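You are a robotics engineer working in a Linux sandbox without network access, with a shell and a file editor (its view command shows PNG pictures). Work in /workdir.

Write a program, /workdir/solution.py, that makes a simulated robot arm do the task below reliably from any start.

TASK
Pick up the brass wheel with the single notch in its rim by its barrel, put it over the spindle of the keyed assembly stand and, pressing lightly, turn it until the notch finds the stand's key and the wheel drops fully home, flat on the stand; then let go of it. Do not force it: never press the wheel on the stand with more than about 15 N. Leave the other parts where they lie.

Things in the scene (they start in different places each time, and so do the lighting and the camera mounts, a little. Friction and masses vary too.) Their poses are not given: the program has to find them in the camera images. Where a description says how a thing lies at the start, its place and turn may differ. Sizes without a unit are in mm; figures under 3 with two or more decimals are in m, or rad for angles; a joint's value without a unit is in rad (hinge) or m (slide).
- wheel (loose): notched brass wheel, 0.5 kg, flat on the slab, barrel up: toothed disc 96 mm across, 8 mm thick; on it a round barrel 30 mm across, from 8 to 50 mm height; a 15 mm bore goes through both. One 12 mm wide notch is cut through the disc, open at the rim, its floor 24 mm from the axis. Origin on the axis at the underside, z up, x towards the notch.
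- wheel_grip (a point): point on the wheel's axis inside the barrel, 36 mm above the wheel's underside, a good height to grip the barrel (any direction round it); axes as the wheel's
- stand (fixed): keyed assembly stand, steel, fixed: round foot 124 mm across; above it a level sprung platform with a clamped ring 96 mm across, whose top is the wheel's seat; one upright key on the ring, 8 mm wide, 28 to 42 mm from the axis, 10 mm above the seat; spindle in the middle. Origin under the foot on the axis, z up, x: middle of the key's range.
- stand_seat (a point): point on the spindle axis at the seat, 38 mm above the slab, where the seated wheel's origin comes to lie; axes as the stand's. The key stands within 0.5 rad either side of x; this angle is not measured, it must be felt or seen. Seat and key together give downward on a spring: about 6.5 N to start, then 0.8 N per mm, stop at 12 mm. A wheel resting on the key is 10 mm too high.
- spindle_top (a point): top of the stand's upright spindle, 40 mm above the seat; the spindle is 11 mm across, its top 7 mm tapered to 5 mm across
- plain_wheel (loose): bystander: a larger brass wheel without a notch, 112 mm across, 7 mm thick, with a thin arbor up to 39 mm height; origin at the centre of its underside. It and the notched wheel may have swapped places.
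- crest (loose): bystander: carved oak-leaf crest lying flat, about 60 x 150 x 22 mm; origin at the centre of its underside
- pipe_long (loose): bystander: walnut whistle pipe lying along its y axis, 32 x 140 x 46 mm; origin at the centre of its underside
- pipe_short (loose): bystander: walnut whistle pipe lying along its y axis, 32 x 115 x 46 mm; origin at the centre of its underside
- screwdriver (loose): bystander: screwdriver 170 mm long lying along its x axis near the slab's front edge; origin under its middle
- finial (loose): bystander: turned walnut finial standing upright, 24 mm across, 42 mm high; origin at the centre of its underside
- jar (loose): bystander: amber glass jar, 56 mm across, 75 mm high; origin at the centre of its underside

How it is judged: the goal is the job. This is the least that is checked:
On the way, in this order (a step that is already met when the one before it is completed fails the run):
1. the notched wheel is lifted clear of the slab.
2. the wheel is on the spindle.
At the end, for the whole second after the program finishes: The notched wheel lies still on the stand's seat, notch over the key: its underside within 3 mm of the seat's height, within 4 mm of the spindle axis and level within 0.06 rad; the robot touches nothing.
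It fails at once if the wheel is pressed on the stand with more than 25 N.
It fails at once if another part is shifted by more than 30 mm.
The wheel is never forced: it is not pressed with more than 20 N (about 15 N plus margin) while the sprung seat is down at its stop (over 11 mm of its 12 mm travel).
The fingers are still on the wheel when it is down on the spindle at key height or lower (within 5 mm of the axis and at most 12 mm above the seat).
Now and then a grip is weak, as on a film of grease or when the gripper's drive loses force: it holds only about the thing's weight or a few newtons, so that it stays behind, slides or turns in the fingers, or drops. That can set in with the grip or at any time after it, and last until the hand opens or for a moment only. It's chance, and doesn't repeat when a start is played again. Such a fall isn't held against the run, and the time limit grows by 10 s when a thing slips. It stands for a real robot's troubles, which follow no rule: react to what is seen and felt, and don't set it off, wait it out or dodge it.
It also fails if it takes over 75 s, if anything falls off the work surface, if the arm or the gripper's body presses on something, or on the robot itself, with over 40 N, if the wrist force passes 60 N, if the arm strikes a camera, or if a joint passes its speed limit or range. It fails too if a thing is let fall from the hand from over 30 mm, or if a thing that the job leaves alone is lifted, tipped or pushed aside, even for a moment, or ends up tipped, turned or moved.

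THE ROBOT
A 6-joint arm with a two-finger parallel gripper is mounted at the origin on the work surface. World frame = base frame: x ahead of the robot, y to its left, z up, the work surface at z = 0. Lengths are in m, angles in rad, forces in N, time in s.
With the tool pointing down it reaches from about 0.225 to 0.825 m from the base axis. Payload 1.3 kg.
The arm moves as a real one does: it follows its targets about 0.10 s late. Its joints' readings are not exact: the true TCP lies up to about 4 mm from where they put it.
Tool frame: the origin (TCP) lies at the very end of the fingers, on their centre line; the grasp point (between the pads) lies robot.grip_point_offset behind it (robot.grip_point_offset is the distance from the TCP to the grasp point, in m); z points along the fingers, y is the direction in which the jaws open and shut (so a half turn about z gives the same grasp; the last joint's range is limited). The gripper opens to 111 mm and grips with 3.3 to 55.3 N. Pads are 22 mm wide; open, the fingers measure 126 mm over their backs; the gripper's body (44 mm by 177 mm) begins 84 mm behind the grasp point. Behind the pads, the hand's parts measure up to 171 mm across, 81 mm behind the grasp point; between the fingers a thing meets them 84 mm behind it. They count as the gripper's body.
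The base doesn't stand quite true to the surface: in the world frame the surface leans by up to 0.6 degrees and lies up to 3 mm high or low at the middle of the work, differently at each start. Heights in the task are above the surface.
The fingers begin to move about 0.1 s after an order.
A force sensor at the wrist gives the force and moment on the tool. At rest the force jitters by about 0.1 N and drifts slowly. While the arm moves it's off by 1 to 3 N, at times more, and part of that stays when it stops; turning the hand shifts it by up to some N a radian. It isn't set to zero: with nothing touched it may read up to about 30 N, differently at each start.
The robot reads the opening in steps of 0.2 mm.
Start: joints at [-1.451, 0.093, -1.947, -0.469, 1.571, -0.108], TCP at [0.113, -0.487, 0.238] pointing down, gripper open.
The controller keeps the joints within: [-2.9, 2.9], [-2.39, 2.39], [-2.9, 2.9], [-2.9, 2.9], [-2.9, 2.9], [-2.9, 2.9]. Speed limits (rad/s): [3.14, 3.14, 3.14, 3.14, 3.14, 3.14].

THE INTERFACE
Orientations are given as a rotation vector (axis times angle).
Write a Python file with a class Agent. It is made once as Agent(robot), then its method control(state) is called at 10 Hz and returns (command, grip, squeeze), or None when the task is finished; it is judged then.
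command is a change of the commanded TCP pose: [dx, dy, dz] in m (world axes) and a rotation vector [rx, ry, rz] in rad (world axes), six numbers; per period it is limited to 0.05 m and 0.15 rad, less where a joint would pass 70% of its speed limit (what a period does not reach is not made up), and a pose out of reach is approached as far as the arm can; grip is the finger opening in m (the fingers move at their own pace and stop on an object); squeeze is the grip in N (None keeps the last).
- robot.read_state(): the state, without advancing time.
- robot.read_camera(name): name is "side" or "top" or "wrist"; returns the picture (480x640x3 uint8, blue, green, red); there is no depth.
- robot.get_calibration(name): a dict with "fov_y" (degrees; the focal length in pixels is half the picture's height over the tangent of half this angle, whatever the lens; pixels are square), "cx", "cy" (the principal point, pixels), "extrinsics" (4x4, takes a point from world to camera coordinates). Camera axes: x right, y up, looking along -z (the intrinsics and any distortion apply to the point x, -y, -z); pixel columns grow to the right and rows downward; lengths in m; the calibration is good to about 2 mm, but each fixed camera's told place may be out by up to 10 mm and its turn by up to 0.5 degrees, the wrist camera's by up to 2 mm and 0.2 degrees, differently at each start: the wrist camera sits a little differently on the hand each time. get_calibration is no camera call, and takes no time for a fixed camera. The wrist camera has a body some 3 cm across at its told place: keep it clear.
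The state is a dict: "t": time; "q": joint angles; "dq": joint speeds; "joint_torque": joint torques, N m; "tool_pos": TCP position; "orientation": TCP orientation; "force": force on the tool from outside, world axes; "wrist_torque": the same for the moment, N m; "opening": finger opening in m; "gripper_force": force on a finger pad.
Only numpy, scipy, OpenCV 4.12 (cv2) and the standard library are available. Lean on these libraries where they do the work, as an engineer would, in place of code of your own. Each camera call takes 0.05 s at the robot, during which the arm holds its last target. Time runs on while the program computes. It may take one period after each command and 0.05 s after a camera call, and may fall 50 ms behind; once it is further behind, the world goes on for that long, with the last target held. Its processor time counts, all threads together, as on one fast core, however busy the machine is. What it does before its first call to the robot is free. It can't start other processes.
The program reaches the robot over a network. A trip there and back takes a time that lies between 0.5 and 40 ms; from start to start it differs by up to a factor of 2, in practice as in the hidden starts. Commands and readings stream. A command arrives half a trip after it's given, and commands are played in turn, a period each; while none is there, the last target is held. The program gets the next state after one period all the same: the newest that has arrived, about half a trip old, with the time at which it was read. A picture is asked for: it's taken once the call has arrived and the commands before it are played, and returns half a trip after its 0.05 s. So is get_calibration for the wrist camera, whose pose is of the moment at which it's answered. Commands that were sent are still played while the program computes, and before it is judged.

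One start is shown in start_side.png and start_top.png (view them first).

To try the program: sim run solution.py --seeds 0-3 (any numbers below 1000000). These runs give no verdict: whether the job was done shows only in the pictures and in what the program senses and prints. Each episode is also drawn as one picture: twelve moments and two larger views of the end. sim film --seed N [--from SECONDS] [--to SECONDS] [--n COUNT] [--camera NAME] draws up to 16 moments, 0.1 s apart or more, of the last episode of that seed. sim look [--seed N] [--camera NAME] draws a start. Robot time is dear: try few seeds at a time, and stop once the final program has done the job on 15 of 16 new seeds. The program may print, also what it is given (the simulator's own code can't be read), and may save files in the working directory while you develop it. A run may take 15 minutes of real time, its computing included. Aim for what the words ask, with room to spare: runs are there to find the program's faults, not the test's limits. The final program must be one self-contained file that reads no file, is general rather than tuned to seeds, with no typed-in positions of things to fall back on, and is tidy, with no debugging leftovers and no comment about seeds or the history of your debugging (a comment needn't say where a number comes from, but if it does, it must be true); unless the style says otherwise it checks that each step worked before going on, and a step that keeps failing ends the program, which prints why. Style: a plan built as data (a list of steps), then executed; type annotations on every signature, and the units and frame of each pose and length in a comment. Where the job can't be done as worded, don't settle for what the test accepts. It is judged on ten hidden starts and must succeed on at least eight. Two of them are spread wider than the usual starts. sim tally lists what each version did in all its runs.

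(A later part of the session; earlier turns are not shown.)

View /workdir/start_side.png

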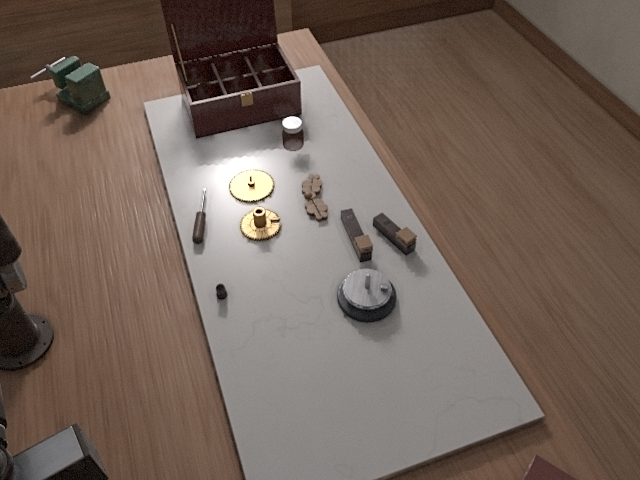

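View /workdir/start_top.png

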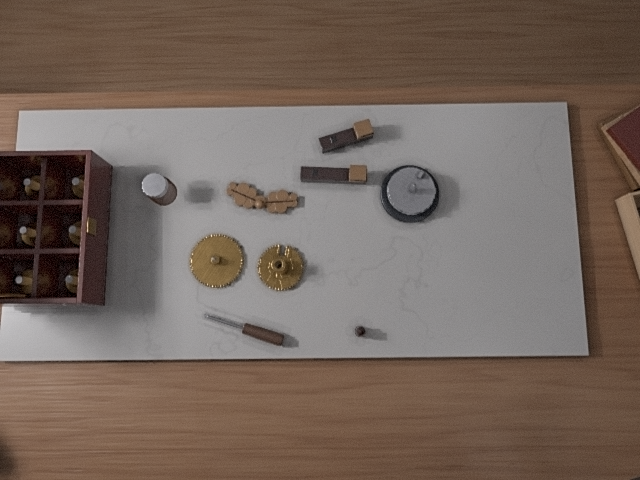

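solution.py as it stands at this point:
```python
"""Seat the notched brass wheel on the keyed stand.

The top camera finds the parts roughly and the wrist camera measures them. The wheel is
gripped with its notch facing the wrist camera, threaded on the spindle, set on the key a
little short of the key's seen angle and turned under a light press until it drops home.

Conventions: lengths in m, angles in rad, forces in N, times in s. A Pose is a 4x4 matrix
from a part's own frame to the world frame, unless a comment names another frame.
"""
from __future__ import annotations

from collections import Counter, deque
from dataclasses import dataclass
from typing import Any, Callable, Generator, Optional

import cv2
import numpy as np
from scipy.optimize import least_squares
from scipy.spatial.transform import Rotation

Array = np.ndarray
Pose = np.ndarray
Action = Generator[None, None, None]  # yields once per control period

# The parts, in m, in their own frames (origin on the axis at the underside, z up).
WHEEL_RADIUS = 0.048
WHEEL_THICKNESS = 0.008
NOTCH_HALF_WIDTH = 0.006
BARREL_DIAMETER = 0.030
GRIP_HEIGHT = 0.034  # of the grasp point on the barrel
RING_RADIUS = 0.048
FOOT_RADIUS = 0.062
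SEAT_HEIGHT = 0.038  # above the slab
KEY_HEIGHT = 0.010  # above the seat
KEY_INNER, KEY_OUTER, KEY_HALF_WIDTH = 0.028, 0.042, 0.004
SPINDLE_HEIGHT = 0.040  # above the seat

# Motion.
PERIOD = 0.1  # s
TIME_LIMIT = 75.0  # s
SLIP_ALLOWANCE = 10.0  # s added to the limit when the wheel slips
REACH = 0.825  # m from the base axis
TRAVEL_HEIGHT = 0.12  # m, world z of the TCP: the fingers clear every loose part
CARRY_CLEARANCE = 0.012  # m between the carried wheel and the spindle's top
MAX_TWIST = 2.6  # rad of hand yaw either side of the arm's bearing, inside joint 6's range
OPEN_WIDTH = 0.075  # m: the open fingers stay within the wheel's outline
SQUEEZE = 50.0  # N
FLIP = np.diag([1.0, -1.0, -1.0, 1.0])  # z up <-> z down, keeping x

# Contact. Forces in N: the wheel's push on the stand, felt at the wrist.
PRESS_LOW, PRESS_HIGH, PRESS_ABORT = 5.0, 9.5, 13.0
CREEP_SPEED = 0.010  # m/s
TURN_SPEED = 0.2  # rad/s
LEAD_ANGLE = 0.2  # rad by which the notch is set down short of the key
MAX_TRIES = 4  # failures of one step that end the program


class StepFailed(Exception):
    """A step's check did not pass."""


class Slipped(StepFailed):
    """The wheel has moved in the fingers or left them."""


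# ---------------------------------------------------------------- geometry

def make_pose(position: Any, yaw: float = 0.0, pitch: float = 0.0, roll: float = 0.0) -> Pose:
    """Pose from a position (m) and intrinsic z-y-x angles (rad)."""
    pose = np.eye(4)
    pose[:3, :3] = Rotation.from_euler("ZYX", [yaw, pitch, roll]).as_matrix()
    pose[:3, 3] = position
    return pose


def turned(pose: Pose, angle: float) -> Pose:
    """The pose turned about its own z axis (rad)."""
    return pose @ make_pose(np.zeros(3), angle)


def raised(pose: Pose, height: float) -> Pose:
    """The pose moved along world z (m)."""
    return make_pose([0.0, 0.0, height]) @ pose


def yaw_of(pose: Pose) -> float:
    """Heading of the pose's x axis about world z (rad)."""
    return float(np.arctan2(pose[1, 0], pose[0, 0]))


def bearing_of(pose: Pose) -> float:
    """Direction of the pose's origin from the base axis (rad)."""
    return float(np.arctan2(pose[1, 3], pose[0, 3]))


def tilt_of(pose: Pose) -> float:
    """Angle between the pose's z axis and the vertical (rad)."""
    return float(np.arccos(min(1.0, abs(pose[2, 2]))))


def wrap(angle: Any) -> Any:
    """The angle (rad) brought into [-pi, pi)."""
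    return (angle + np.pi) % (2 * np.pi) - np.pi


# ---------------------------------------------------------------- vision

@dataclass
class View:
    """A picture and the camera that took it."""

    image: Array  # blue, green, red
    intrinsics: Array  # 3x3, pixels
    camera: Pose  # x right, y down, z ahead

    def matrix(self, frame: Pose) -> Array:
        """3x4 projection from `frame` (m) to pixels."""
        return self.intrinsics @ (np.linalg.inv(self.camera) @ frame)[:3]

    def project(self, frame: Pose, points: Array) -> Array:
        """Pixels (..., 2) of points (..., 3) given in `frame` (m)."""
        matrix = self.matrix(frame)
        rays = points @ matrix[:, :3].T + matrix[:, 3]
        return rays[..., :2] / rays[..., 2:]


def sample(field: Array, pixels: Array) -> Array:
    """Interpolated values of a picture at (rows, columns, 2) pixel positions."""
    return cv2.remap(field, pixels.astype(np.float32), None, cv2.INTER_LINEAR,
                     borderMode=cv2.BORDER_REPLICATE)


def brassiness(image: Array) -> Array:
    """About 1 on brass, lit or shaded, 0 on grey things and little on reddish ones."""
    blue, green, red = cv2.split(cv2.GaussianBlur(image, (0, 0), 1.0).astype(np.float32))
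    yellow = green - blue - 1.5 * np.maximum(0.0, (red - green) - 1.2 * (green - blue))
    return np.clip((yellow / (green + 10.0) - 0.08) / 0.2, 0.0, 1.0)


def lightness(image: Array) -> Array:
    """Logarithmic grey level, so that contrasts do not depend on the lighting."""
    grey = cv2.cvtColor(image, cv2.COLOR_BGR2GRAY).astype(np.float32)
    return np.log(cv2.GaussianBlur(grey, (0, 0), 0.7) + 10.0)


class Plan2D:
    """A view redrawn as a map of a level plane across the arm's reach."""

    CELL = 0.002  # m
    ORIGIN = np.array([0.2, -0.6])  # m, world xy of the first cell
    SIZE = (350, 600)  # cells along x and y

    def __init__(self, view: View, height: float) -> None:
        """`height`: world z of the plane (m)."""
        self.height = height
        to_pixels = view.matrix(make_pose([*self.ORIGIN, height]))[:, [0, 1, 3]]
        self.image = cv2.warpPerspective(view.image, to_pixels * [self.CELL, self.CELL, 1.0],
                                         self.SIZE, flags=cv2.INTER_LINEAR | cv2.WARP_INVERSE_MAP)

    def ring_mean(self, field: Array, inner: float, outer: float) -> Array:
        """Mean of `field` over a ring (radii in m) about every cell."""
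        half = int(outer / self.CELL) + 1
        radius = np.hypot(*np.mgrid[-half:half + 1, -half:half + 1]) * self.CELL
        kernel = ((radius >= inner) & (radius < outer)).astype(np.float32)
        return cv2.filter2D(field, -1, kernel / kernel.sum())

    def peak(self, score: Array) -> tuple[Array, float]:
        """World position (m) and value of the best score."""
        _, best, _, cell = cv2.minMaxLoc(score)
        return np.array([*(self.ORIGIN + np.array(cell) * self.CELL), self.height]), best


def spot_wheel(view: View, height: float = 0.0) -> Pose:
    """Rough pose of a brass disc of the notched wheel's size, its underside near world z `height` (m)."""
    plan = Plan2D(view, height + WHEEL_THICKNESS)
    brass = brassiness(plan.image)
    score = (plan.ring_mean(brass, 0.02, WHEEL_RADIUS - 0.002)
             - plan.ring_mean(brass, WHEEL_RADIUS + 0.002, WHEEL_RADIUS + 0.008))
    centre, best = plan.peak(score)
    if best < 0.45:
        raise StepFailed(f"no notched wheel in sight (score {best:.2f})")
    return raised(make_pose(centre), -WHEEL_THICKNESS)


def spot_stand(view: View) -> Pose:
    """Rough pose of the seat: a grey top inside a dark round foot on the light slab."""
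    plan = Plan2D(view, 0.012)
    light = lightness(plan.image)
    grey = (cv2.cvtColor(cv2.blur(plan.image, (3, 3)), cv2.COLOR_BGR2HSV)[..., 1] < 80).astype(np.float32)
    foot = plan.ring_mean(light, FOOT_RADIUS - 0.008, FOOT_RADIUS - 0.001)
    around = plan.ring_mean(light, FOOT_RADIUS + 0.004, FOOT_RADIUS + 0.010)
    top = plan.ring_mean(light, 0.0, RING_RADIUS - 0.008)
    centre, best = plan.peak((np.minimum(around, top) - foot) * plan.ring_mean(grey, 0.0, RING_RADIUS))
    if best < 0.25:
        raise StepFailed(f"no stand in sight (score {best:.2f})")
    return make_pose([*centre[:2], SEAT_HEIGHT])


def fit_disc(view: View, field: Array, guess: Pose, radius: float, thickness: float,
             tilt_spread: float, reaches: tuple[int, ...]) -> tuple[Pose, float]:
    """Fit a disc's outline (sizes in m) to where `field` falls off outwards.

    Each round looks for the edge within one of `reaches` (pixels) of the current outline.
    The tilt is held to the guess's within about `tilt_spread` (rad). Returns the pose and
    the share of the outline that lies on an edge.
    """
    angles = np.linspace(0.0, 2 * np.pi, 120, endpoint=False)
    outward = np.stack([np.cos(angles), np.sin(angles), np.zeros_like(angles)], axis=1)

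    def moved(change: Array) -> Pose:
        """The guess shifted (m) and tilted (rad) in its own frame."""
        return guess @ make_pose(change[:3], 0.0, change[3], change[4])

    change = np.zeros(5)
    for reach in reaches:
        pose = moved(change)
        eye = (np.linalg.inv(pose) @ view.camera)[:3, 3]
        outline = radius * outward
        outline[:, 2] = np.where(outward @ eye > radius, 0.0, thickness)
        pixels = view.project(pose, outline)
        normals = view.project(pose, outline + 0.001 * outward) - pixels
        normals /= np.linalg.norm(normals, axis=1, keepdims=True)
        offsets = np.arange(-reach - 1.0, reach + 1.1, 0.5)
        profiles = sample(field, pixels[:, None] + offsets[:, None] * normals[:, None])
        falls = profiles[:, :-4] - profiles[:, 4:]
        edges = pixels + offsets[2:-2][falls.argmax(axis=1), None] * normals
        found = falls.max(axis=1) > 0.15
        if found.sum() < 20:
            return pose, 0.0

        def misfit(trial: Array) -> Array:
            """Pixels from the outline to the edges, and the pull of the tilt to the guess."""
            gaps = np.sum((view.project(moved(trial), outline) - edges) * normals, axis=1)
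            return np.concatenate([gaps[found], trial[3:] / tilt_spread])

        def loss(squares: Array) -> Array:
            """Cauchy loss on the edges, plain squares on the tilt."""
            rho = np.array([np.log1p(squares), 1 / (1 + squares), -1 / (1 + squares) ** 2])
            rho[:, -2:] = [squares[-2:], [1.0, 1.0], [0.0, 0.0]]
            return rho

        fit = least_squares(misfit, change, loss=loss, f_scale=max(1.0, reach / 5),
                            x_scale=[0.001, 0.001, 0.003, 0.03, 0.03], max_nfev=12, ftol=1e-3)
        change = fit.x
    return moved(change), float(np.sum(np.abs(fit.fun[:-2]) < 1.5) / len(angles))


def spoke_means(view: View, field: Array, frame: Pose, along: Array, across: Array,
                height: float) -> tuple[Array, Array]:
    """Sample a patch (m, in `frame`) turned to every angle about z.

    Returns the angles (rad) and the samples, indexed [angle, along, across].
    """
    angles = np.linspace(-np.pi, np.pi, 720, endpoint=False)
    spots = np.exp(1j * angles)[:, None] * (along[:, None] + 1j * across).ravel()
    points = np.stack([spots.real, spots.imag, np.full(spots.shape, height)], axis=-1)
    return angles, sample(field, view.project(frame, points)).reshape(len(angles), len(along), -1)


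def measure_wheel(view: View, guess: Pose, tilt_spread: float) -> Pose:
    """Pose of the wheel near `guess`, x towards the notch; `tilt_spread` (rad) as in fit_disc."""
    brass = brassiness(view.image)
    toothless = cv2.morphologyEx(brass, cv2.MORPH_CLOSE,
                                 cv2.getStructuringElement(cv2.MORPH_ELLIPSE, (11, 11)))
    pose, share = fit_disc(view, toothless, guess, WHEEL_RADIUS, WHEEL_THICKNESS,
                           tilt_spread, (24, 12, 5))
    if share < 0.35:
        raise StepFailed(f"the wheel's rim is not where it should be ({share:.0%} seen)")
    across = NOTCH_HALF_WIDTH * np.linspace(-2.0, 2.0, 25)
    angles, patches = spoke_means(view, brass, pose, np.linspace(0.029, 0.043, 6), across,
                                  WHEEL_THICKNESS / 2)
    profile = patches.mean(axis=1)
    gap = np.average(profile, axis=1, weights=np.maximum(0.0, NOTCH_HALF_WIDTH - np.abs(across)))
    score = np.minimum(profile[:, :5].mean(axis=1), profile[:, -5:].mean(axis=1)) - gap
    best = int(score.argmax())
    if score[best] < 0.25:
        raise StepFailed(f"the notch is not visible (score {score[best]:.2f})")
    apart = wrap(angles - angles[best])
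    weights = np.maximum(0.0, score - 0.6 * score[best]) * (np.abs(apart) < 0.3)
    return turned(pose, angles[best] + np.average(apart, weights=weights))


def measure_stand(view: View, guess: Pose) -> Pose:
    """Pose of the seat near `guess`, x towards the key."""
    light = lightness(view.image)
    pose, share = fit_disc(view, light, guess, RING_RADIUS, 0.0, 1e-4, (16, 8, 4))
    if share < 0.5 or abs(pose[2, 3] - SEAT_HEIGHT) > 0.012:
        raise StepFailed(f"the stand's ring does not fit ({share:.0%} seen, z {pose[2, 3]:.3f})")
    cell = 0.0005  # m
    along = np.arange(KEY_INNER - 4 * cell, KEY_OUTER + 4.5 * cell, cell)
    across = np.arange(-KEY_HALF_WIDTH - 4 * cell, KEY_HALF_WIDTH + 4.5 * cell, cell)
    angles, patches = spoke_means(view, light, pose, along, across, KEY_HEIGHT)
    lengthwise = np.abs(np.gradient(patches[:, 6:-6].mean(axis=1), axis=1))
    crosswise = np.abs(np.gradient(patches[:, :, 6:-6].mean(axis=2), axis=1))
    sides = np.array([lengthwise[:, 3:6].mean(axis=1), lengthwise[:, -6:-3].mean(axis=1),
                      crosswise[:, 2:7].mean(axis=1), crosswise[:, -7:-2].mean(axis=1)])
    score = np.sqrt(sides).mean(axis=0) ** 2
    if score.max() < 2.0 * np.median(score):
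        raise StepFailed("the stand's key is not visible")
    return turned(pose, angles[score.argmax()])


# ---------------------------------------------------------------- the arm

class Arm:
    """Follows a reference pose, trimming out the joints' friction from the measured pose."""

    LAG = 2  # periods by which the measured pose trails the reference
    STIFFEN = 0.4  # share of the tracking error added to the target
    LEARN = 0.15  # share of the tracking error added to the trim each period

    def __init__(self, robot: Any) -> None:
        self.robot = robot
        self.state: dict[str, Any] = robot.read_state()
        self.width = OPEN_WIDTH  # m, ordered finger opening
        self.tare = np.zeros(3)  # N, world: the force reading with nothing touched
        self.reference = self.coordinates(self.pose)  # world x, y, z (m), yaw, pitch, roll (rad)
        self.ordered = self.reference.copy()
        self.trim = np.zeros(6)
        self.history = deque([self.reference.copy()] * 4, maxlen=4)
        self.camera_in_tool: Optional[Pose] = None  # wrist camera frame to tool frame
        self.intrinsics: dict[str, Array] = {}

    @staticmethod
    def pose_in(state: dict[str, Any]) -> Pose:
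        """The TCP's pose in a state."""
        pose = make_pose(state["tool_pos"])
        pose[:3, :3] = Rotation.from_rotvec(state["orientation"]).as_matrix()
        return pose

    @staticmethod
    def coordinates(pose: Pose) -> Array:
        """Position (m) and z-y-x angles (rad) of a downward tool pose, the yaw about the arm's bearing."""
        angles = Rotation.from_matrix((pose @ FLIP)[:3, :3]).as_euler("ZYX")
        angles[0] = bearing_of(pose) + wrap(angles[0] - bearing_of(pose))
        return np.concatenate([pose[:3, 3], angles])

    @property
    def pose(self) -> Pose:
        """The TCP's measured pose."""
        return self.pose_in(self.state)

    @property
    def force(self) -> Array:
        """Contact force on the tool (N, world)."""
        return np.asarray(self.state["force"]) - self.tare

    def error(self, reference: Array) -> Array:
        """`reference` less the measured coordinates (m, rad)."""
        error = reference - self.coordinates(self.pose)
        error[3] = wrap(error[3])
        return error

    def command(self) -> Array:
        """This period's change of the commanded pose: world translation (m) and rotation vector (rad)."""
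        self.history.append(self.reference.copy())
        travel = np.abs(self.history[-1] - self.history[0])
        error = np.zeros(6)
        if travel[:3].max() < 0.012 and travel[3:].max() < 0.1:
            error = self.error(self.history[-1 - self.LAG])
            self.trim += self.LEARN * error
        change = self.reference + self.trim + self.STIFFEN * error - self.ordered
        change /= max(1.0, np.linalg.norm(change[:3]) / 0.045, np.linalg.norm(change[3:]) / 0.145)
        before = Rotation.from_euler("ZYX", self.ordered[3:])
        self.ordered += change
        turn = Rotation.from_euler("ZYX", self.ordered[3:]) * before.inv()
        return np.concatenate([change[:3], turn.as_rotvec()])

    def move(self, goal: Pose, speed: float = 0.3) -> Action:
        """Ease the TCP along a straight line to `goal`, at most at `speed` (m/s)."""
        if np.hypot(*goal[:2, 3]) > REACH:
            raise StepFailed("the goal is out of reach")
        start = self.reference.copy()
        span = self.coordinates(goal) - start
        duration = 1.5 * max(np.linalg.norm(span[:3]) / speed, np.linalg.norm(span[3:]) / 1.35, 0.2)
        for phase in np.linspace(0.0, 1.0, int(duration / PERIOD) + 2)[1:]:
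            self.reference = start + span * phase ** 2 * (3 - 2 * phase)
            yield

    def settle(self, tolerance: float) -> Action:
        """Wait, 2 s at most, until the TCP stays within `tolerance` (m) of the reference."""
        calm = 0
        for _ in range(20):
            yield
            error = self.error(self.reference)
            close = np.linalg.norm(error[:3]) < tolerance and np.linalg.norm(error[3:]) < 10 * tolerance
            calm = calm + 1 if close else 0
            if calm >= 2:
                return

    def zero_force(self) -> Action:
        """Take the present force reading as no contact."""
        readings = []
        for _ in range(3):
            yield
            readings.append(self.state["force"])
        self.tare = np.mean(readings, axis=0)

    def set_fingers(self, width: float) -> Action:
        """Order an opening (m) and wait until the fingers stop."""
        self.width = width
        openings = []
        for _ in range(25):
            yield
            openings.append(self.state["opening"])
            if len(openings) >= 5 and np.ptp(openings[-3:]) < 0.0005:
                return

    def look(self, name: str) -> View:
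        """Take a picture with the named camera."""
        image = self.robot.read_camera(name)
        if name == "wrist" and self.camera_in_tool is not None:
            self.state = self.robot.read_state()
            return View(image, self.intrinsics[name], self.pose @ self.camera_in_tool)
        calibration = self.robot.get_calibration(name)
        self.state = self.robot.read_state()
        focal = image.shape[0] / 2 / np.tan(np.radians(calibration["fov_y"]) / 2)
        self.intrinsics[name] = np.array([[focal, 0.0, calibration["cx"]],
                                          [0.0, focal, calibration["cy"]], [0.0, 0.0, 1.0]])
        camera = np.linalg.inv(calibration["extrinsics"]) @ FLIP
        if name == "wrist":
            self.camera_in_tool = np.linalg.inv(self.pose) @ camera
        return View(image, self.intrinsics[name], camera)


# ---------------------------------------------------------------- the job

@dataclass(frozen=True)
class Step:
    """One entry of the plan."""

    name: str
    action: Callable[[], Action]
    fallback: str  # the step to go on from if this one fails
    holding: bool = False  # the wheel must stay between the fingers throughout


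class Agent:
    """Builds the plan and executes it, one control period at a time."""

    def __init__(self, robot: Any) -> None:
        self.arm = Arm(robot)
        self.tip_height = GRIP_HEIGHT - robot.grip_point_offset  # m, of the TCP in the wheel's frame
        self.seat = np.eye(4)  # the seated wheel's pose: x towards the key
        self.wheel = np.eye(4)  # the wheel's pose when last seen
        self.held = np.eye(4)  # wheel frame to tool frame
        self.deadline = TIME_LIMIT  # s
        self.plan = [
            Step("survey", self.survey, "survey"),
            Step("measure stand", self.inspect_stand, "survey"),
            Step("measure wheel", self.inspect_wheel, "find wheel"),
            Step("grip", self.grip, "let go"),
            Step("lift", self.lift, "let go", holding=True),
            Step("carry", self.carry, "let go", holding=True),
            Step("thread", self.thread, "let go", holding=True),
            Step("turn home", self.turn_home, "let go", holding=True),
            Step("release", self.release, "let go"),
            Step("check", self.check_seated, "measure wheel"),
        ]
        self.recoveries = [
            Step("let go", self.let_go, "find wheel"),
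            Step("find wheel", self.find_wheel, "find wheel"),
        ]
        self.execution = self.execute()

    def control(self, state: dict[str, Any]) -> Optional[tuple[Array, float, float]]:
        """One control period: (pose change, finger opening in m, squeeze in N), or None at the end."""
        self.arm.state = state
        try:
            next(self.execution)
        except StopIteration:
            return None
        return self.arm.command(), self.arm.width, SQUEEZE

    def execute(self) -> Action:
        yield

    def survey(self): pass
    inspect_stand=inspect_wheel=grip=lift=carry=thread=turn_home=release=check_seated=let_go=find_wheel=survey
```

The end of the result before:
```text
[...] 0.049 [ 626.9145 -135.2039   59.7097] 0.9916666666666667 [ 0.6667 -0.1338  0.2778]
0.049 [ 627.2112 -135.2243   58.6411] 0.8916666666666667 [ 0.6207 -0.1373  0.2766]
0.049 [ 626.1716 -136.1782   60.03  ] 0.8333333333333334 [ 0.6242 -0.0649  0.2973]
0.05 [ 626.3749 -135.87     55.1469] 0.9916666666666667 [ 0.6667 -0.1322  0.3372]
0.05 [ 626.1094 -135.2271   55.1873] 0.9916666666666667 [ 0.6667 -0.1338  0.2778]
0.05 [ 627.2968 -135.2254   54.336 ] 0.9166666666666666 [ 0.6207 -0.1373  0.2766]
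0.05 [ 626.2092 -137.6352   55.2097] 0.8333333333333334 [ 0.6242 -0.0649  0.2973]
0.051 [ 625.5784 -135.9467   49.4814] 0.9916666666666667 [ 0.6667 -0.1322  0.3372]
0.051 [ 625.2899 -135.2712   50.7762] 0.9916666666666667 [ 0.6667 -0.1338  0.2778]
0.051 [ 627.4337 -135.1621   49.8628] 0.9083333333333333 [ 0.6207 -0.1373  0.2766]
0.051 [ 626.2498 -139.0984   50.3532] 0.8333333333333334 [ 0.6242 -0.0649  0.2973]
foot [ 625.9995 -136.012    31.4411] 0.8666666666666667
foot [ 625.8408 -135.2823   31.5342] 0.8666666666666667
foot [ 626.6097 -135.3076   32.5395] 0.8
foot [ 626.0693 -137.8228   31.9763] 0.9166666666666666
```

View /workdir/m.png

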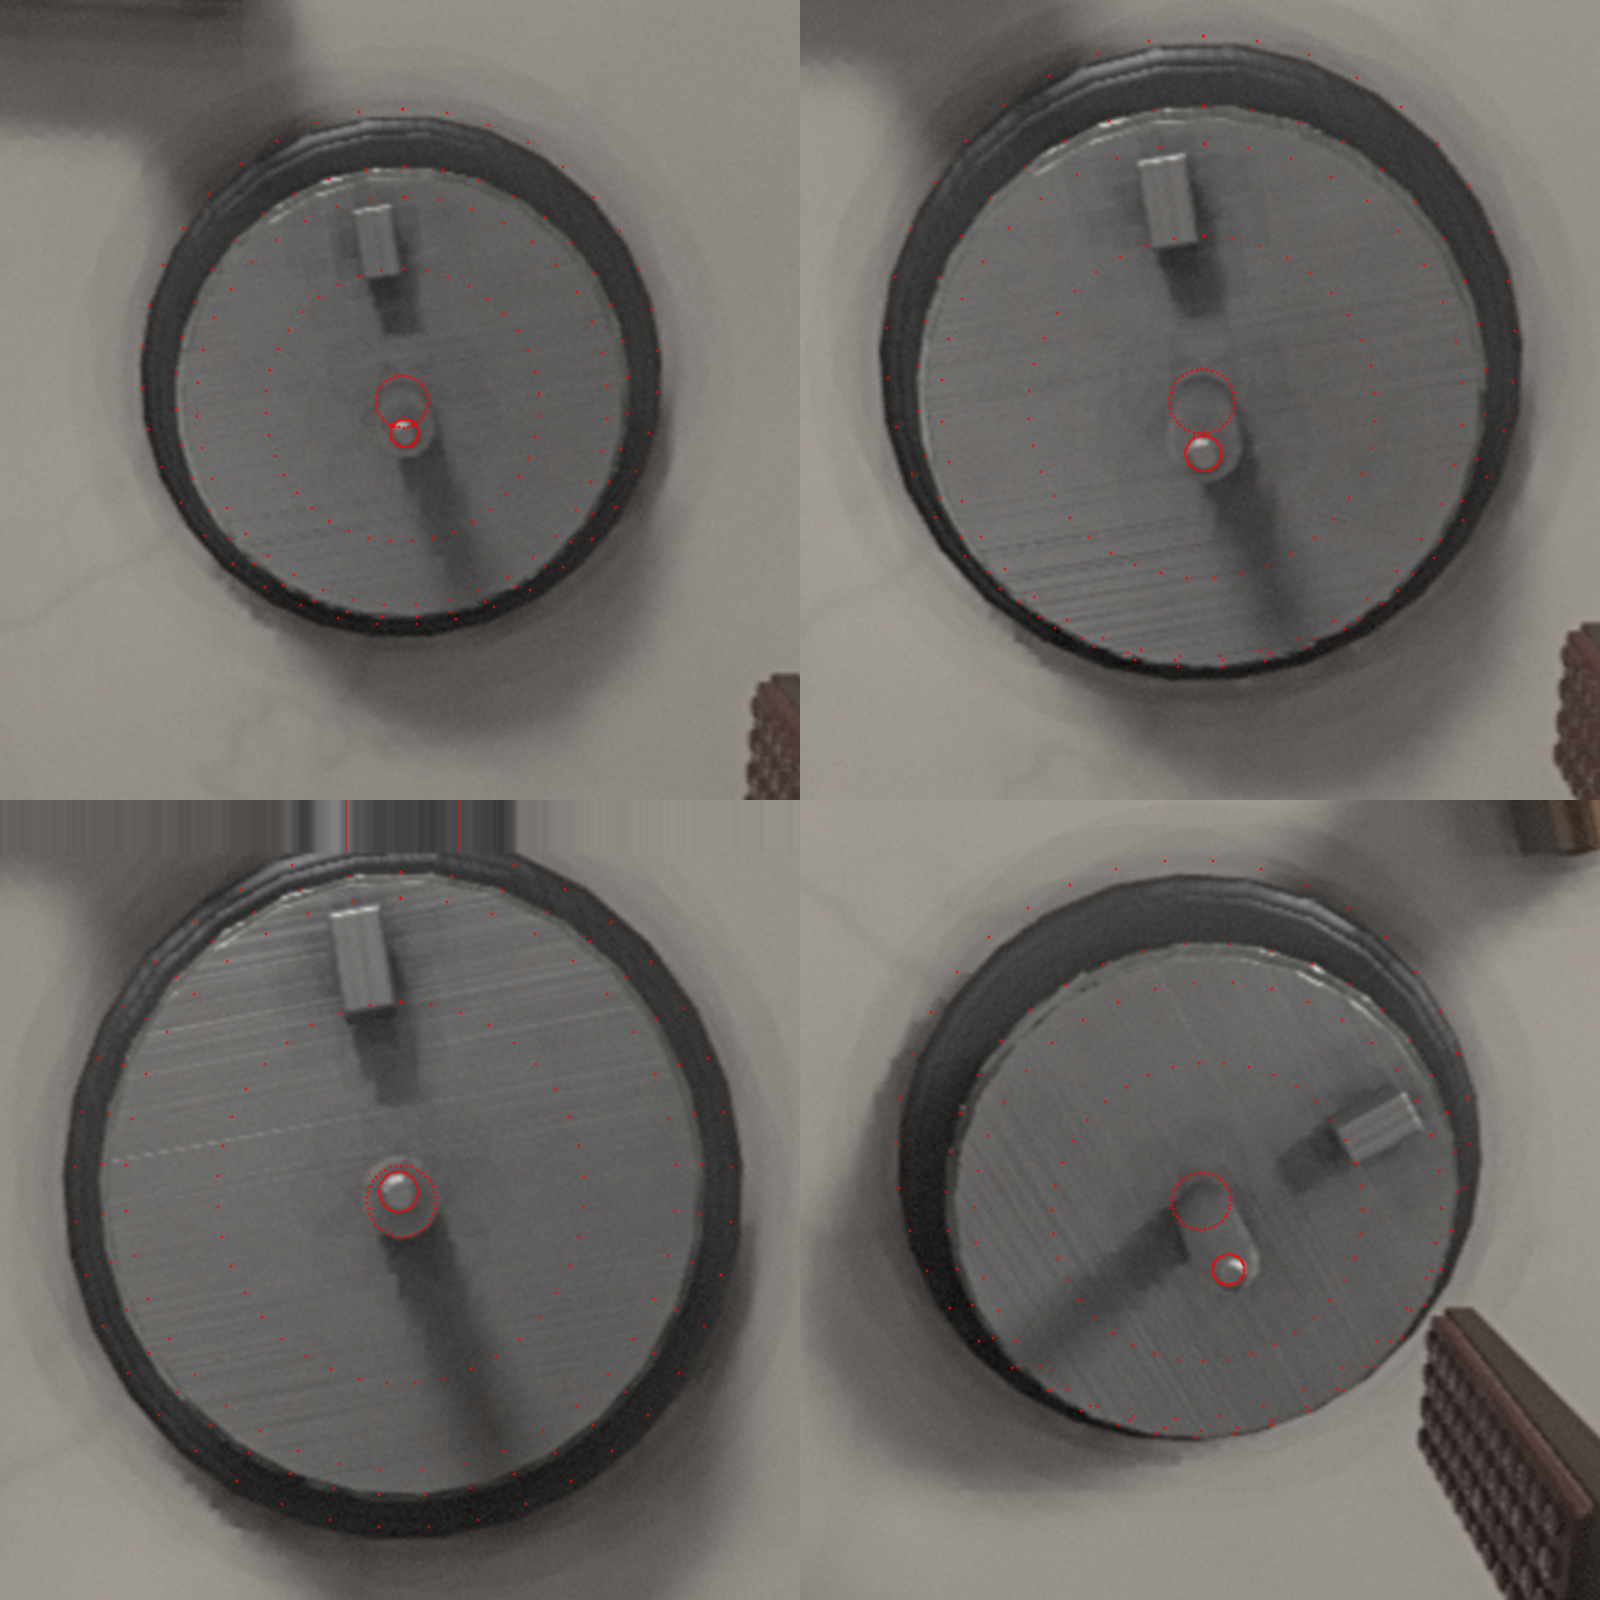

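```bash
cd /workdir; cat > ed.py <<'E'
s=open('solution.py').read()
def rep(a,b):
    global s
    assert s.count(a)==1,a
    s=s.replace(a,b)
def between(a,b,new):
    global s
    i=s.index(a);j=s.index(b,i) if b else len(s)
    s=s[:i]+new+s[j:]
rep('''RING_RADIUS = 0.048
FOOT_RADIUS = 0.062
''','''PLATFORM_RADIUS = 0.050  # the light disc under the ring, as measured in wrist pictures
PLATFORM_DEPTH = 0.003  # of its edge below the seat, likewise
FOOT_RADIUS = 0.062
FOOT_DEPTH = 0.026  # of its top below the seat, likewise
SLAB_THICKNESS = 0.02  # roughly; only aims the first looks, which then measure the heights
''')
rep('''TIME_LIMIT = 75.0  # s
SLIP_ALLOWANCE = 10.0  # s added to the limit when the wheel slips
''','')
rep('TRAVEL_HEIGHT = 0.12 ','TRAVEL_HEIGHT = 0.135 ')
rep('''class Slipped(StepFailed):
    """The wheel has moved in the fingers or left them."""
''','''class Slipped(StepFailed):
    """The wheel has moved in the fingers or left them: it needs a new grip."""
''')
between('def spot_wheel','def fit_disc','''def spot_wheel(view: View, height: float) -> Pose:
    """Rough pose of a brass disc of the notched wheel's size, its underside near world z `height` (m)."""
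    plane = PlaneMap(view, height + WHEEL_THICKNESS)
    brass = brassiness(plane.image)
    score = (plane.ring_mean(brass, 0.02, WHEEL_RADIUS - 0.002)
             - plane.ring_mean(brass, WHEEL_RADIUS + 0.002, WHEEL_RADIUS + 0.008))
    centre, best = plane.peak(score)
    if best < 0.45:
        raise StepFailed(f"no notched wheel in sight (score {best:.2f})")
    return make_pose([*centre, height])


def spot_stand(view: View, height: float) -> Pose:
    """Rough pose of the seat, near world z `height` (m): a grey platform on a dark foot on the light slab."""
    top, foot = PlaneMap(view, height - PLATFORM_DEPTH), PlaneMap(view, height - FOOT_DEPTH)
    saturation = cv2.cvtColor(cv2.blur(top.image, (3, 3)), cv2.COLOR_BGR2HSV)[..., 1]
    grey = top.ring_mean((saturation < 80).astype(np.float32), 0.0, PLATFORM_RADIUS)
    contrast = np.minimum(-top.step_out(PLATFORM_RADIUS), foot.step_out(FOOT_RADIUS))
    centre, best = top.peak(contrast * grey)
    if best < 0.12:
        raise StepFailed(f"no stand in sight (score {best:.2f})")
    return make_pose([*centre, height])


''')
rep('class Plan2D','class PlaneMap')
rep('''        self.height = height
''','')
between('    def peak','def spot_wheel','''    def step_out(self, radius: float) -> Array:
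        """How much lighter it is just outside than just inside a circle (radius in m) about every cell."""
        light = lightness(self.image)
        return self.ring_mean(light, radius, radius + 0.006) - self.ring_mean(light, radius - 0.006, radius)

    def peak(self, score: Array) -> tuple[Array, float]:
        """World xy (m) and value of the best score."""
        _, best, _, cell = cv2.minMaxLoc(score)
        return self.ORIGIN + np.array(cell) * self.CELL, best


''')
between('def measure_wheel','    if share < 0.35','''def measure_wheel(view: View, guess: Pose) -> Pose:
    """Pose of the wheel near `guess`, x towards the notch. A tilt too small to tell stays as guessed."""
    brass = brassiness(view.image)
    toothless = cv2.morphologyEx(brass, cv2.MORPH_CLOSE,
                                 cv2.getStructuringElement(cv2.MORPH_ELLIPSE, (11, 11)))
    pose, share = fit_disc(view, toothless, guess, WHEEL_RADIUS, WHEEL_THICKNESS, 0.05, (24, 12, 5))
    if tilt_of(np.linalg.inv(guess) @ pose) < 0.07:
        pose[:3, :3] = guess[:3, :3]
        pose, share = fit_disc(view, toothless, pose, WHEEL_RADIUS, WHEEL_THICKNESS, 1e-4, (5,))
''')
between('    pose, share = fit_disc(view, light','    cell = 0.0005','''    platform, share = fit_disc(view, light, raised(guess, -PLATFORM_DEPTH), PLATFORM_RADIUS, 0.0,
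                               1e-4, (12, 6, 4))
    if share < 0.5:
        raise StepFailed(f"the stand's platform does not fit ({share:.0%} seen)")
    pose = raised(platform, PLATFORM_DEPTH)
''')
rep('def spoke_means','def sample_spokes');s=s.replace('spoke_means','sample_spokes')
between('class Agent:',None,'''class Agent:
    """Builds the plan and executes it, one control period at a time."""

    def __init__(self, robot: Any) -> None:
        self.arm = Arm(robot)
        self.tip_height = GRIP_HEIGHT - robot.grip_point_offset  # m, of the TCP in the wheel's frame
        self.parking = self.arm.pose  # a tool pose out of the top camera's way
        self.seat = np.eye(4)  # the seated wheel's pose: x towards the key
        self.wheel = np.eye(4)  # the loose wheel's pose when last seen
        self.held = np.eye(4)  # the gripped wheel's frame to the tool frame
        self.aim = np.eye(4)  # the pose that the gripped wheel is steered to
        self.plan = [
            Step("survey", self.survey, "survey"),
            Step("measure stand", self.inspect_stand, "survey"),
            Step("let go", self.let_go, "let go", only_to_recover=True),
            Step("measure wheel", self.inspect_wheel, "find wheel"),
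            Step("grip", self.grip, "let go"),
            Step("lift", self.lift, "let go", holding=True),
            Step("carry", self.carry, "carry", holding=True),
            Step("thread", self.thread, "carry", holding=True),
            Step("turn home", self.turn_home, "let go", holding=True),
            Step("release", self.release, "let go"),
            Step("check", self.check_seated, "measure wheel"),
        ]
        self.plan.insert(2, Step("find wheel", self.find_wheel, "find wheel", only_to_recover=True))
        self.execution = self.execute()

    def control(self, state: dict[str, Any]) -> Optional[tuple[Array, float, float]]:
        """One control period: (pose change, finger opening in m, squeeze in N), or None at the end."""
        self.arm.state = state
        try:
            next(self.execution)
        except StopIteration:
            return None
        return self.arm.command(), self.arm.width, SQUEEZE

    def execute(self) -> Action:
        """Run the plan; after a failure go on from the step's fallback, up to MAX_TRIES times."""
        names = [step.name for step in self.plan]
        failures: Counter[str] = Counter()
        index = 0
        while index < len(self.plan):
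            step = self.plan[index]
            try:
                for _ in step.action():
                    yield
                    if step.holding and not self.has_barrel():
                        raise Slipped("the wheel has left the fingers")
            except StepFailed as failure:
                failures[step.name] += 1
                print(f"{self.arm.state['t']:.1f} s, {step.name}: {failure}")
                if failures[step.name] >= MAX_TRIES:
                    print(f"Giving up: '{step.name}' failed {MAX_TRIES} times.")
                    return
                index = names.index("let go" if isinstance(failure, Slipped) else step.fallback)
                yield
                continue
            index += 1
            while index < len(self.plan) and self.plan[index].only_to_recover:
                index += 1
        print(f"{self.arm.state['t']:.1f} s: the wheel is home.")

    # -- helpers

    def has_barrel(self) -> bool:
        """Whether the fingers stand at the barrel's width."""
        return abs(self.arm.state["opening"] - BARREL_DIAMETER) < 0.006

    def over_stand(self, wheel: Pose) -> bool:
        """Whether a wheel at this pose is on or just above the spindle."""
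        return bool(np.linalg.norm(wheel[:2, 3] - self.seat[:2, 3]) < 0.02)

    def support_height(self, wheel: Pose) -> float:
        """World z (m) of the seat or the slab, whichever is under a wheel at this pose."""
        return float(self.seat[2, 3] - (0.0 if self.over_stand(wheel) else SEAT_HEIGHT))

    def carried(self) -> Pose:
        """The gripped wheel's pose, going by the arm."""
        return self.arm.pose @ self.held

    def height_over_seat(self) -> float:
        """Height (m) of the gripped wheel's underside above the seat."""
        return float(self.carried()[2, 3] - self.seat[2, 3])

    def hover(self, part: Pose, yaw: float) -> Action:
        """Bring the wrist camera to rest above a part, the hand at world `yaw` (rad)."""
        height = max(TRAVEL_HEIGHT, part[2, 3] + 0.085)
        yaw = reachable_yaw(part, yaw)
        yield from self.arm.move(make_pose([*part[:2, 3], height], yaw) @ make_pose([-LOOK_BACK, 0, 0]) @ FLIP)
        yield from self.arm.settle(0.003)

    def grasp_pose(self) -> Pose:
        """Tool pose round the barrel, the notch facing the wrist camera as far as joint 6 allows."""
        notch = yaw_of(self.wheel)
        hand = turned(self.wheel, wrap(reachable_yaw(self.wheel, notch) - notch))
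        return hand @ make_pose([0.0, 0.0, self.tip_height]) @ FLIP

    def remeasure_held(self) -> float:
        """Look at the gripped wheel and update its place in the hand; returns how far its rim has moved (m)."""
        view = self.arm.look("wrist")
        before = self.held
        self.held = np.linalg.inv(self.arm.pose) @ measure_wheel(view, self.carried())
        shift = np.linalg.inv(before) @ self.held
        return float(np.linalg.norm(shift[:3, 3]) + WHEEL_RADIUS * Rotation.from_matrix(shift[:3, :3]).magnitude())

    def move_wheel(self, aim: Pose, speed: float) -> Action:
        """Carry the gripped wheel to a pose, at most at `speed` (m/s)."""
        self.aim = aim
        yield from self.arm.move(aim @ np.linalg.inv(self.held), speed)

    def nudge(self, rise: float, turn: float) -> None:
        """Raise (m) and turn (rad) the gripped wheel, giving way to the spindle's sideways push."""
        push = self.arm.force[:2]
        give = SIDE_GIVE * push * max(0.0, 1.0 - SIDE_FORCE / (np.linalg.norm(push) + 1e-9))
        self.aim = make_pose([*np.clip(give, -0.001, 0.001), rise]) @ turned(self.aim, turn)
        self.arm.reference = self.arm.coordinates(self.aim @ np.linalg.inv(self.held))

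    # -- steps

    def survey(self) -> Action:
        """Find the stand and the wheel roughly, from above."""
        yield from self.arm.move(self.parking)
        view = self.arm.look("top")
        self.seat = spot_stand(view, SLAB_THICKNESS + SEAT_HEIGHT)
        self.wheel = spot_wheel(view, SLAB_THICKNESS)

    def inspect_stand(self) -> Action:
        """Measure the seat and the key twice, the second time with the hand turned as for seating."""
        yield from self.hover(self.seat, bearing_of(self.seat))
        view = self.arm.look("wrist")
        first = measure_stand(view, spot_stand(view, self.seat[2, 3]))
        yield from self.hover(first, yaw_of(first) - LEAD_ANGLE)
        self.seat = measure_stand(self.arm.look("wrist"), first)
        apart = np.linalg.inv(first) @ self.seat
        if np.linalg.norm(apart[:3, 3]) > 0.007 or abs(yaw_of(apart)) > 0.15:
            raise StepFailed("two looks at the stand disagree")

    def find_wheel(self) -> Action:
        """Clear the top camera's view and find the wheel anew."""
        yield from self.arm.move(self.parking, 0.45)
        self.wheel = spot_wheel(self.arm.look("top"), self.seat[2, 3] - SEAT_HEIGHT)

    def let_go(self) -> Action:
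        """Set the wheel down if it is still in the fingers, open them and rise."""
        self.wheel = self.carried()
        self.arm.reference = self.arm.coordinates(self.arm.pose)
        floor = self.support_height(self.wheel)
        while self.has_barrel() and self.arm.force[2] < 3.5 and self.carried()[2, 3] > floor:
            self.arm.reference[2] -= CREEP_SPEED * PERIOD
            yield
        yield from self.release()

    def inspect_wheel(self) -> Action:
        """Measure the loose wheel from above, then again with the hand poised over its barrel."""
        height = self.support_height(self.wheel)
        yield from self.hover(make_pose([*self.wheel[:2, 3], height]), self.arm.reference[3])
        view = self.arm.look("wrist")
        self.wheel = measure_wheel(view, spot_wheel(view, height))
        yield from self.arm.move(self.grasp_pose() @ make_pose([0.0, 0.0, -APPROACH]))
        yield from self.arm.settle(0.002)
        self.wheel = measure_wheel(self.arm.look("wrist"), make_pose(self.wheel[:3, 3]))

    def grip(self) -> Action:
        """Lower the fingers round the barrel and close them."""
        grasp = self.grasp_pose()
        self.held = np.linalg.inv(grasp) @ self.wheel
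        yield from self.arm.zero_force()
        for _ in self.arm.move(grasp, 0.06):
            yield
            if self.arm.force[2] > 10.0:
                raise StepFailed("the fingers met something on the way down")
        yield from self.arm.settle(0.0015)
        yield from self.arm.set_fingers(0.0)
        if not self.has_barrel():
            raise StepFailed(f"the fingers stopped at {self.arm.state['opening'] * 1000:.0f} mm")
        self.held = np.linalg.inv(self.arm.pose) @ self.wheel
        self.remeasure_held()

    def lift(self) -> Action:
        """Raise the wheel a little and see that it has come along."""
        yield from self.move_wheel(raised(self.carried(), 0.016), 0.05)
        yield from self.arm.settle(0.003)
        moved = self.remeasure_held()
        if moved > SLIP:
            raise Slipped(f"the wheel has moved {moved * 1000:.0f} mm in the fingers")

    def carry(self) -> Action:
        """Bring the wheel level over the spindle, its notch a little short of the key."""
        wheel = self.carried()
        height = SPINDLE_HEIGHT + CARRY_CLEARANCE  # m above the seat
        if self.over_stand(wheel) and self.height_over_seat() < SPINDLE_HEIGHT - 0.008:
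            height = self.height_over_seat()
        else:
            yield from self.move_wheel(raised(wheel, height - self.height_over_seat()), 0.2)
        goal = raised(turned(self.seat, -LEAD_ANGLE), height)
        yield from self.move_wheel(goal, 0.3)
        self.remeasure_held()
        yield from self.move_wheel(goal, 0.05)
        yield from self.arm.settle(0.0012)
        yield from self.arm.zero_force()

    def thread(self) -> Action:
        """Lower the wheel down the spindle to the key's height."""
        while self.height_over_seat() > KEY_HEIGHT + 0.004:
            if self.arm.force[2] > PRESS_LOW + 1.5:
                self.nudge(0.003, 0.0)
                yield
                if self.remeasure_held() > SLIP:
                    raise Slipped("the wheel has slid down the spindle")
                raise StepFailed(f"the wheel is held up {self.height_over_seat() * 1000:.0f} mm above the seat")
            self.nudge(-CREEP_SPEED * PERIOD, 0.0)
            yield

    def turn_home(self) -> Action:
        """Press lightly and turn across the key's seen angle, then wider, until the wheel drops."""
        for end in (LEAD_ANGLE, -3 * LEAD_ANGLE, 3 * LEAD_ANGLE):
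            while abs(left := wrap(yaw_of(self.seat) + end - yaw_of(self.aim))) > 1e-3:
                press = self.arm.force[2]
                if self.height_over_seat() < HOME_HEIGHT and press > PRESS_LOW:
                    self.nudge(0.001, 0.0)
                    return
                if self.aim[2, 3] < self.seat[2, 3] - 0.008:
                    raise Slipped("the fingers slide down the barrel")
                if press < PRESS_LOW:
                    self.nudge(-CREEP_SPEED * PERIOD, 0.0)
                else:
                    ease = np.clip(0.0003 * (press - PRESS_HIGH), 0.0, 0.002)
                    self.nudge(ease, np.clip(left, -TURN_SPEED * PERIOD, TURN_SPEED * PERIOD))
                yield
            if self.remeasure_held() > SLIP:
                raise Slipped("the wheel does not turn with the fingers")
        raise StepFailed("the notch has not found the key")

    def release(self) -> Action:
        """Open the fingers and draw them up clear of the barrel."""
        yield from self.arm.set_fingers(OPEN_WIDTH)
        if self.arm.state["opening"] < OPEN_WIDTH - 0.01:
            raise StepFailed("the fingers have not opened")
        yield from self.arm.move(raised(self.arm.pose, APPROACH), 0.15)

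    def check_seated(self) -> Action:
        """See that the wheel lies flat on the seat with its notch over the key."""
        yield from self.arm.settle(0.003)
        self.wheel = self.seat
        self.wheel = measure_wheel(self.arm.look("wrist"), self.seat)
        off = np.linalg.inv(self.seat) @ self.wheel
        if off[2, 3] > HOME_HEIGHT or tilt_of(off) > 0.07 or abs(yaw_of(off)) > 0.15:
            raise StepFailed(f"the wheel is {off[2, 3] * 1000:.0f} mm high, tilted {tilt_of(off):.2f} rad "
                             f"and {yaw_of(off):.2f} rad off the key")
''')
rep('''    holding: bool = False  # the wheel must stay between the fingers throughout
''','''    holding: bool = False  # the wheel must stay between the fingers throughout
    only_to_recover: bool = False  # skipped unless a failure leads here
''')
rep('''        self.plan.insert(2, Step("find wheel", self.find_wheel, "find wheel", only_to_recover=True))
''','')
rep('''            Step("let go", self.let_go''','''            Step("find wheel", self.find_wheel, "find wheel", only_to_recover=True),
            Step("let go", self.let_go''')
rep('''PRESS_LOW, PRESS_HIGH, PRESS_ABORT = 5.0, 9.5, 13.0
''','''PRESS_LOW, PRESS_HIGH = 5.0, 8.5
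SIDE_FORCE = 4.0  # N: a sideways push beyond this is given way to
SIDE_GIVE = 0.0001  # m per N and period
HOME_HEIGHT = 0.004  # m above the seat: lower than the wheel gets while lightly pressed on the key
SLIP = 0.005  # m that the rim may seem to move in the hand without it being a slip
''')
rep('''OPEN_WIDTH =''','''LOOK_BACK = 0.05  # m along the tool's x by which the TCP stands back from a part that is looked at
APPROACH = 0.055  # m along the tool's z between the grasp and the poised hand
OPEN_WIDTH =''')
rep('''# ---------------------------------------------------------------- vision''','''def reachable_yaw(part: Pose, yaw: float) -> float:
    """The world yaw (rad) nearest to `yaw` that the hand can take over a part."""
    bearing = bearing_of(part)
    return bearing + float(np.clip(wrap(yaw - bearing), -MAX_TWIST, MAX_TWIST))


# ---------------------------------------------------------------- vision''')
open('solution.py','w').write(s)
E
python3 ed.py
cat > wrap.txt <<'E'


import pickle, zlib
_A=Agent; _look=Arm.look; _mw=measure_wheel; _ms=measure_stand
LOG={'views':[],'ticks':[],'fits':[]}
def _fmt(p): return f"{np.round(p[:3,3]*1000,1)} {np.round(Rotation.from_matrix(p[:3,:3]).as_euler('ZYX'),3)}"
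def look(self,name):
    v=_look(self,name); LOG['views'].append((self.state['t'],LOG.get('step'),name,v.image,v.intrinsics,v.camera,self.pose)); return v
Arm.look=look
def measure_wheel(v,g,*a):
    LOG['fits'].append(['wheel',len(LOG['views'])-1,g.copy(),None])
    p=_mw(v,g,*a); LOG['fits'][-1][3]=p.copy()
    print(f" {LOG['views'][-1][0]:.1f} {LOG['step']} wheel",_fmt(p),'tool',_fmt(FLIP@np.linalg.inv(LOG['views'][-1][6])@p)); return p
def measure_stand(v,g):
    LOG['fits'].append(['stand',len(LOG['views'])-1,g.copy(),None])
    p=_ms(v,g); LOG['fits'][-1][3]=p.copy(); print(f" {LOG['views'][-1][0]:.1f} stand",_fmt(p)); return p
class Agent(_A):
    def __init__(s,r):
        np.set_printoptions(suppress=True)
        super().__init__(r)
        def tag(st):
            def f():
                LOG['step']=st.name
                return st.action()
            import dataclasses
            return dataclasses.replace(st,action=f)
        s.plan[:]=[tag(x) for x in s.plan]; s.n=0
    def save(s):
        q=s.arm.state
        pickle.dump(LOG,open(f"d/r{zlib.crc32(LOG['views'][0][3].tobytes())%100000}.pk",'wb'))
    def control(s,st):
        o=super().control(st)
        LOG['ticks'].append(dict(st=st,step=LOG.get('step'),ref=s.arm.reference.copy(),meas=s.arm.coordinates(Arm.pose_in(st)),trim=s.arm.trim.copy(),f=np.array(st['force'])-s.arm.tare,h=s.height_over_seat(),ang=wrap(yaw_of(s.carried())-yaw_of(s.seat))))
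        if LOG['views'] and (o is None or st['t']>73 and not s.n):
            s.n=1; s.save(); print('log',zlib.crc32(LOG['views'][0][3].tobytes())%100000,'max Fz',max([t['f'][2] for t in LOG['ticks'] if t['step'] in('thread','turn home')]+[0]).__round__(1))
        return o
E
cat > v.py <<'E'
import numpy as np,cv2,pickle,glob,time
from solution import *
np.set_printoptions(precision=4,suppress=True,linewidth=200)
D,log=pickle.load(open(sorted(glob.glob('d/p1*.pk'))[0],'rb'))
def V(d):
    c=d[2];f=240/np.tan(np.radians(c['fov_y'])/2)
    return View(d[1],np.array([[f,0,c['cx']],[0,f,c['cy']],[0,0,1]]),np.linalg.inv(c['extrinsics'])@FLIP)
def show(p): return p[:3,3]*1000,Rotation.from_matrix(p[:3,:3]).as_euler('ZYX')
_p=PlaneMap.peak
def pk(s,x):
    r=_p(s,x);y=x.copy();cv2.circle(y,cv2.minMaxLoc(x)[3],15,-9,-1);print('  score %.2f next %.2f'%(r[1],y.max()),r[0]);return r
PlaneMap.peak=pk
for i in range(1,9):
    v=V(D[0]);v.image=cv2.imread(f'pics/look_{i}.png');spot_wheel(v,.02),spot_stand(v,.058)
for d in D[2:]:
    t=time.process_time();v=V(d)
    try:
        if d[0]=='stand': g=spot_stand(v,.058);print(show(measure_stand(v,g)))
        else: g=spot_wheel(v,.02);print(show(measure_wheel(v,g)))
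    except StepFailed as e: print(e)
    print(time.process_time()-t)
E
python3 v.py
```

```text
  score 0.89 next 0.50 [0.462 0.172]
  score 0.59 next 0.06 [ 0.616 -0.122]
  score 0.92 next 0.48 [0.6   0.254]
  score 0.72 next 0.09 [ 0.546 -0.164]
  score 0.91 next 0.48 [ 0.56  -0.028]
  score 0.77 next 0.08 [ 0.526 -0.226]
  score 0.93 next 0.46 [0.426 0.138]
  score 0.74 next 0.09 [ 0.474 -0.214]
  score 0.92 next 0.46 [ 0.564 -0.008]
  score 0.70 next 0.09 [ 0.66 -0.16]
  score 0.88 next 0.45 [0.446 0.346]
  score 0.49 next 0.06 [ 0.612 -0.152]
  score 0.93 next 0.47 [0.454 0.202]
  score 0.79 next 0.10 [ 0.536 -0.08 ]
  score 0.92 next 0.45 [ 0.6  -0.02]
  score 0.79 next 0.06 [ 0.488 -0.174]
  score 0.45 next 0.10 [ 0.626 -0.136]
(array([ 626.3691, -135.8701,   58.1232]), array([0.1571, 0.    , 0.    ]))
0.15943235099999997
  score 0.38 next 0.08 [ 0.626 -0.136]
(array([ 626.1112, -135.231 ,   58.1947]), array([0.1658, 0.    , 0.    ]))
0.11041497400000022
  score 0.24 next 0.08 [ 0.624 -0.136]
(array([ 627.3079, -135.1955,   57.302 ]), array([0.1658, 0.    , 0.    ]))
0.10458298700000013
  score 0.27 next 0.08 [ 0.626 -0.136]
(array([ 626.1766, -137.6255,   58.2183]), array([0.1571, 0.    , 0.    ]))
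0.0992403679999998
  score 0.94 next 0.45 [0.472 0.16 ]
(array([472.3491, 160.733 ,  19.362 ]), array([ 0.7973, -0.    ,  0.    ]))
0.04763913499999983
  score 0.94 next 0.60 [0.472 0.162]
(array([472.2543, 161.2769,  21.0724]), array([0.7938, 0.    , 0.    ]))
0.04436521300000029
  score 0.95 next 0.45 [0.472 0.158]
(array([472.5079, 158.0009,  20.524 ]), array([ 0.7759, -0.    ,  0.    ]))
0.044340014999999955
```

```bash
cd /workdir; sed -i 's/if best < 0.45:/if best < 0.6:/' solution.py; cat > go.sh <<'E'
cat solution.py wrap.txt > dev.py; sim run dev.py --seeds $1
E
sh go.sh 1
```

```text
seed 1: stopped at 75.00 s: out of time (75.0 s, 0.28 s of it while the program computed)
  peaks (forces smoothed over 0.04 s; joint_speed as a share of its limit): {'wrist_N': 20.14, 'joint_speed': 0.44}
  printed:
     5.1 stand [ 627.  -135.    57.9] [ 0.157  0.    -0.   ]
     6.3 stand [ 626.5 -134.8   57.8] [0.157 0.    0.   ]
     8.4 measure wheel wheel [472.6 161.6  18.8] [ 0.794  0.    -0.   ] tool [  60.7   -9.6 -116.8] [ 0.836 -0.002  0.005]
     9.8 measure wheel wheel [471.4 159.4  20.5] [ 0.786 -0.     0.   ] tool [ -3.4   0.3 -75.7] [-0.011  0.001 -0.   ]
     12.5 grip wheel [471.1 159.8  21.4] [ 0.788 -0.001  0.001] tool [  0.9   2.1 -21.2] [ 0.003 -0.003  0.004]
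     13.8 lift wheel [472.5 160.4  39.4] [ 0.781 -0.004 -0.002] tool [  0.7   2.1 -21.5] [-0.005 -0.003  0.004]
     16.1 carry wheel [ 625.1 -139.2  112.1] [-0.045 -0.002 -0.009] tool [  0.7   1.9 -22.2] [-0.005 -0.003  0.004]
     26.9 check wheel [ 628.5 -135.    64.1] [ 0.105 -0.131 -0.027] tool [  4.4   3.4 -68.7] [ 0.005 -0.137 -0.021]
    26.9 s, check: the wheel is 6 mm high, tilted 0.13 rad and -0.05 rad off the key
     27.8 measure wheel wheel [ 628.5 -136.1   64.2] [ 0.112  0.    -0.   ] tool [ 52.2   0.7 -77.9] [ 0.015 -0.002 -0.001]
     28.7 measure wheel wheel [ 628.  -134.1   62.4] [ 0.102 -0.125 -0.025] tool [ -1.3   0.2 -78.3] [-0.013 -0.127 -0.027]
     31.4 grip wheel [ 627.3 -133.8   63.2] [ 0.099 -0.124 -0.027] tool [  0.6   2.4 -20.9] [ 0.    -0.001  0.001]
     33.7 lift wheel [ 625.3 -133.6   73.8] [ 0.112 -0.04  -0.021] tool [ -0.1   2.4 -24.3] [0.015 0.077 0.007]
    33.7 s, lift: the wheel has moved 7 mm in the fingers
    38.0 s, measure wheel: the notch is not visible (score 0.12)
     43.8 measure wheel wheel [ 629.6 -133.8   61.8] [0.111 0.    0.   ] tool [ 57.    3.6 -80.4] [ 1.459 -0.001  0.002]
     45.8 measure wheel wheel [ 627.3 -134.5   62.3] [ 0.101 -0.104 -0.038] tool [ -1.9   2.  -76.7] [-0.008 -0.105 -0.038]
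     48.5 grip wheel [ 627.2 -133.8   62.3] [ 0.096 -0.104 -0.038] tool [  1.2   3.1 -21.8] [ 0.002 -0.002  0.003]
     50.3 lift wheel [ 627.7 -134.    78.6] [ 0.11  -0.02  -0.014] tool [  0.8   2.8 -24.5] [0.019 0.086 0.028]
    50.3 s, lift: the wheel has moved 7 mm in the fingers
    55.9 s, measure wheel: the notch is not visible (score 0.13)
     61.6 measure wheel wheel [ 629.9 -133.8   61.7] [0.19  0.071 0.012] tool [ 56.1   4.1 -80.8] [1.54  0.068 0.018]
     65.5 measure wheel wheel [ 627.3 -134.    60.7] [ 0.166 -0.074 -0.008] tool [ -4.8  -5.  -79.3] [-0.032 -0.143 -0.018]
     69.6 grip wheel [ 627.  -134.    61.8] [ 0.165 -0.074 -0.008] tool [ -0.1   1.9 -22.4] [0.003 0.001 0.003]
     70.5 lift wheel [ 626.5 -133.9   77.2] [ 0.179 -0.073 -0.009] tool [ -0.6   1.7 -23.7] [0.017 0.001 0.003]
     70.9 carry wheel [ 627.2 -133.9   82.9] [-0.033 -0.015 -0.001] tool [ -0.7   1.7 -23.8] [0.006 0.001 0.003]
    log 12121 max Fz 9.7
     74.2 thread wheel [ 627.1 -135.1   73.4] [-0.047 -0.003 -0.004] tool [ -0.6   1.7 -23.4] [-0.006  0.001  0.003]
    74.2 s, thread: the wheel is held up 16 mm above the seat
     74.8 carry wheel [ 627.1 -135.1   73.2] [-0.049 -0.003 -0.003] tool [ -0.5   1.8 -23.4] [-0.008  0.001  0.003]
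seed 1 drawn, picture: /workdir/pics/film_4_1.png
1 run
```

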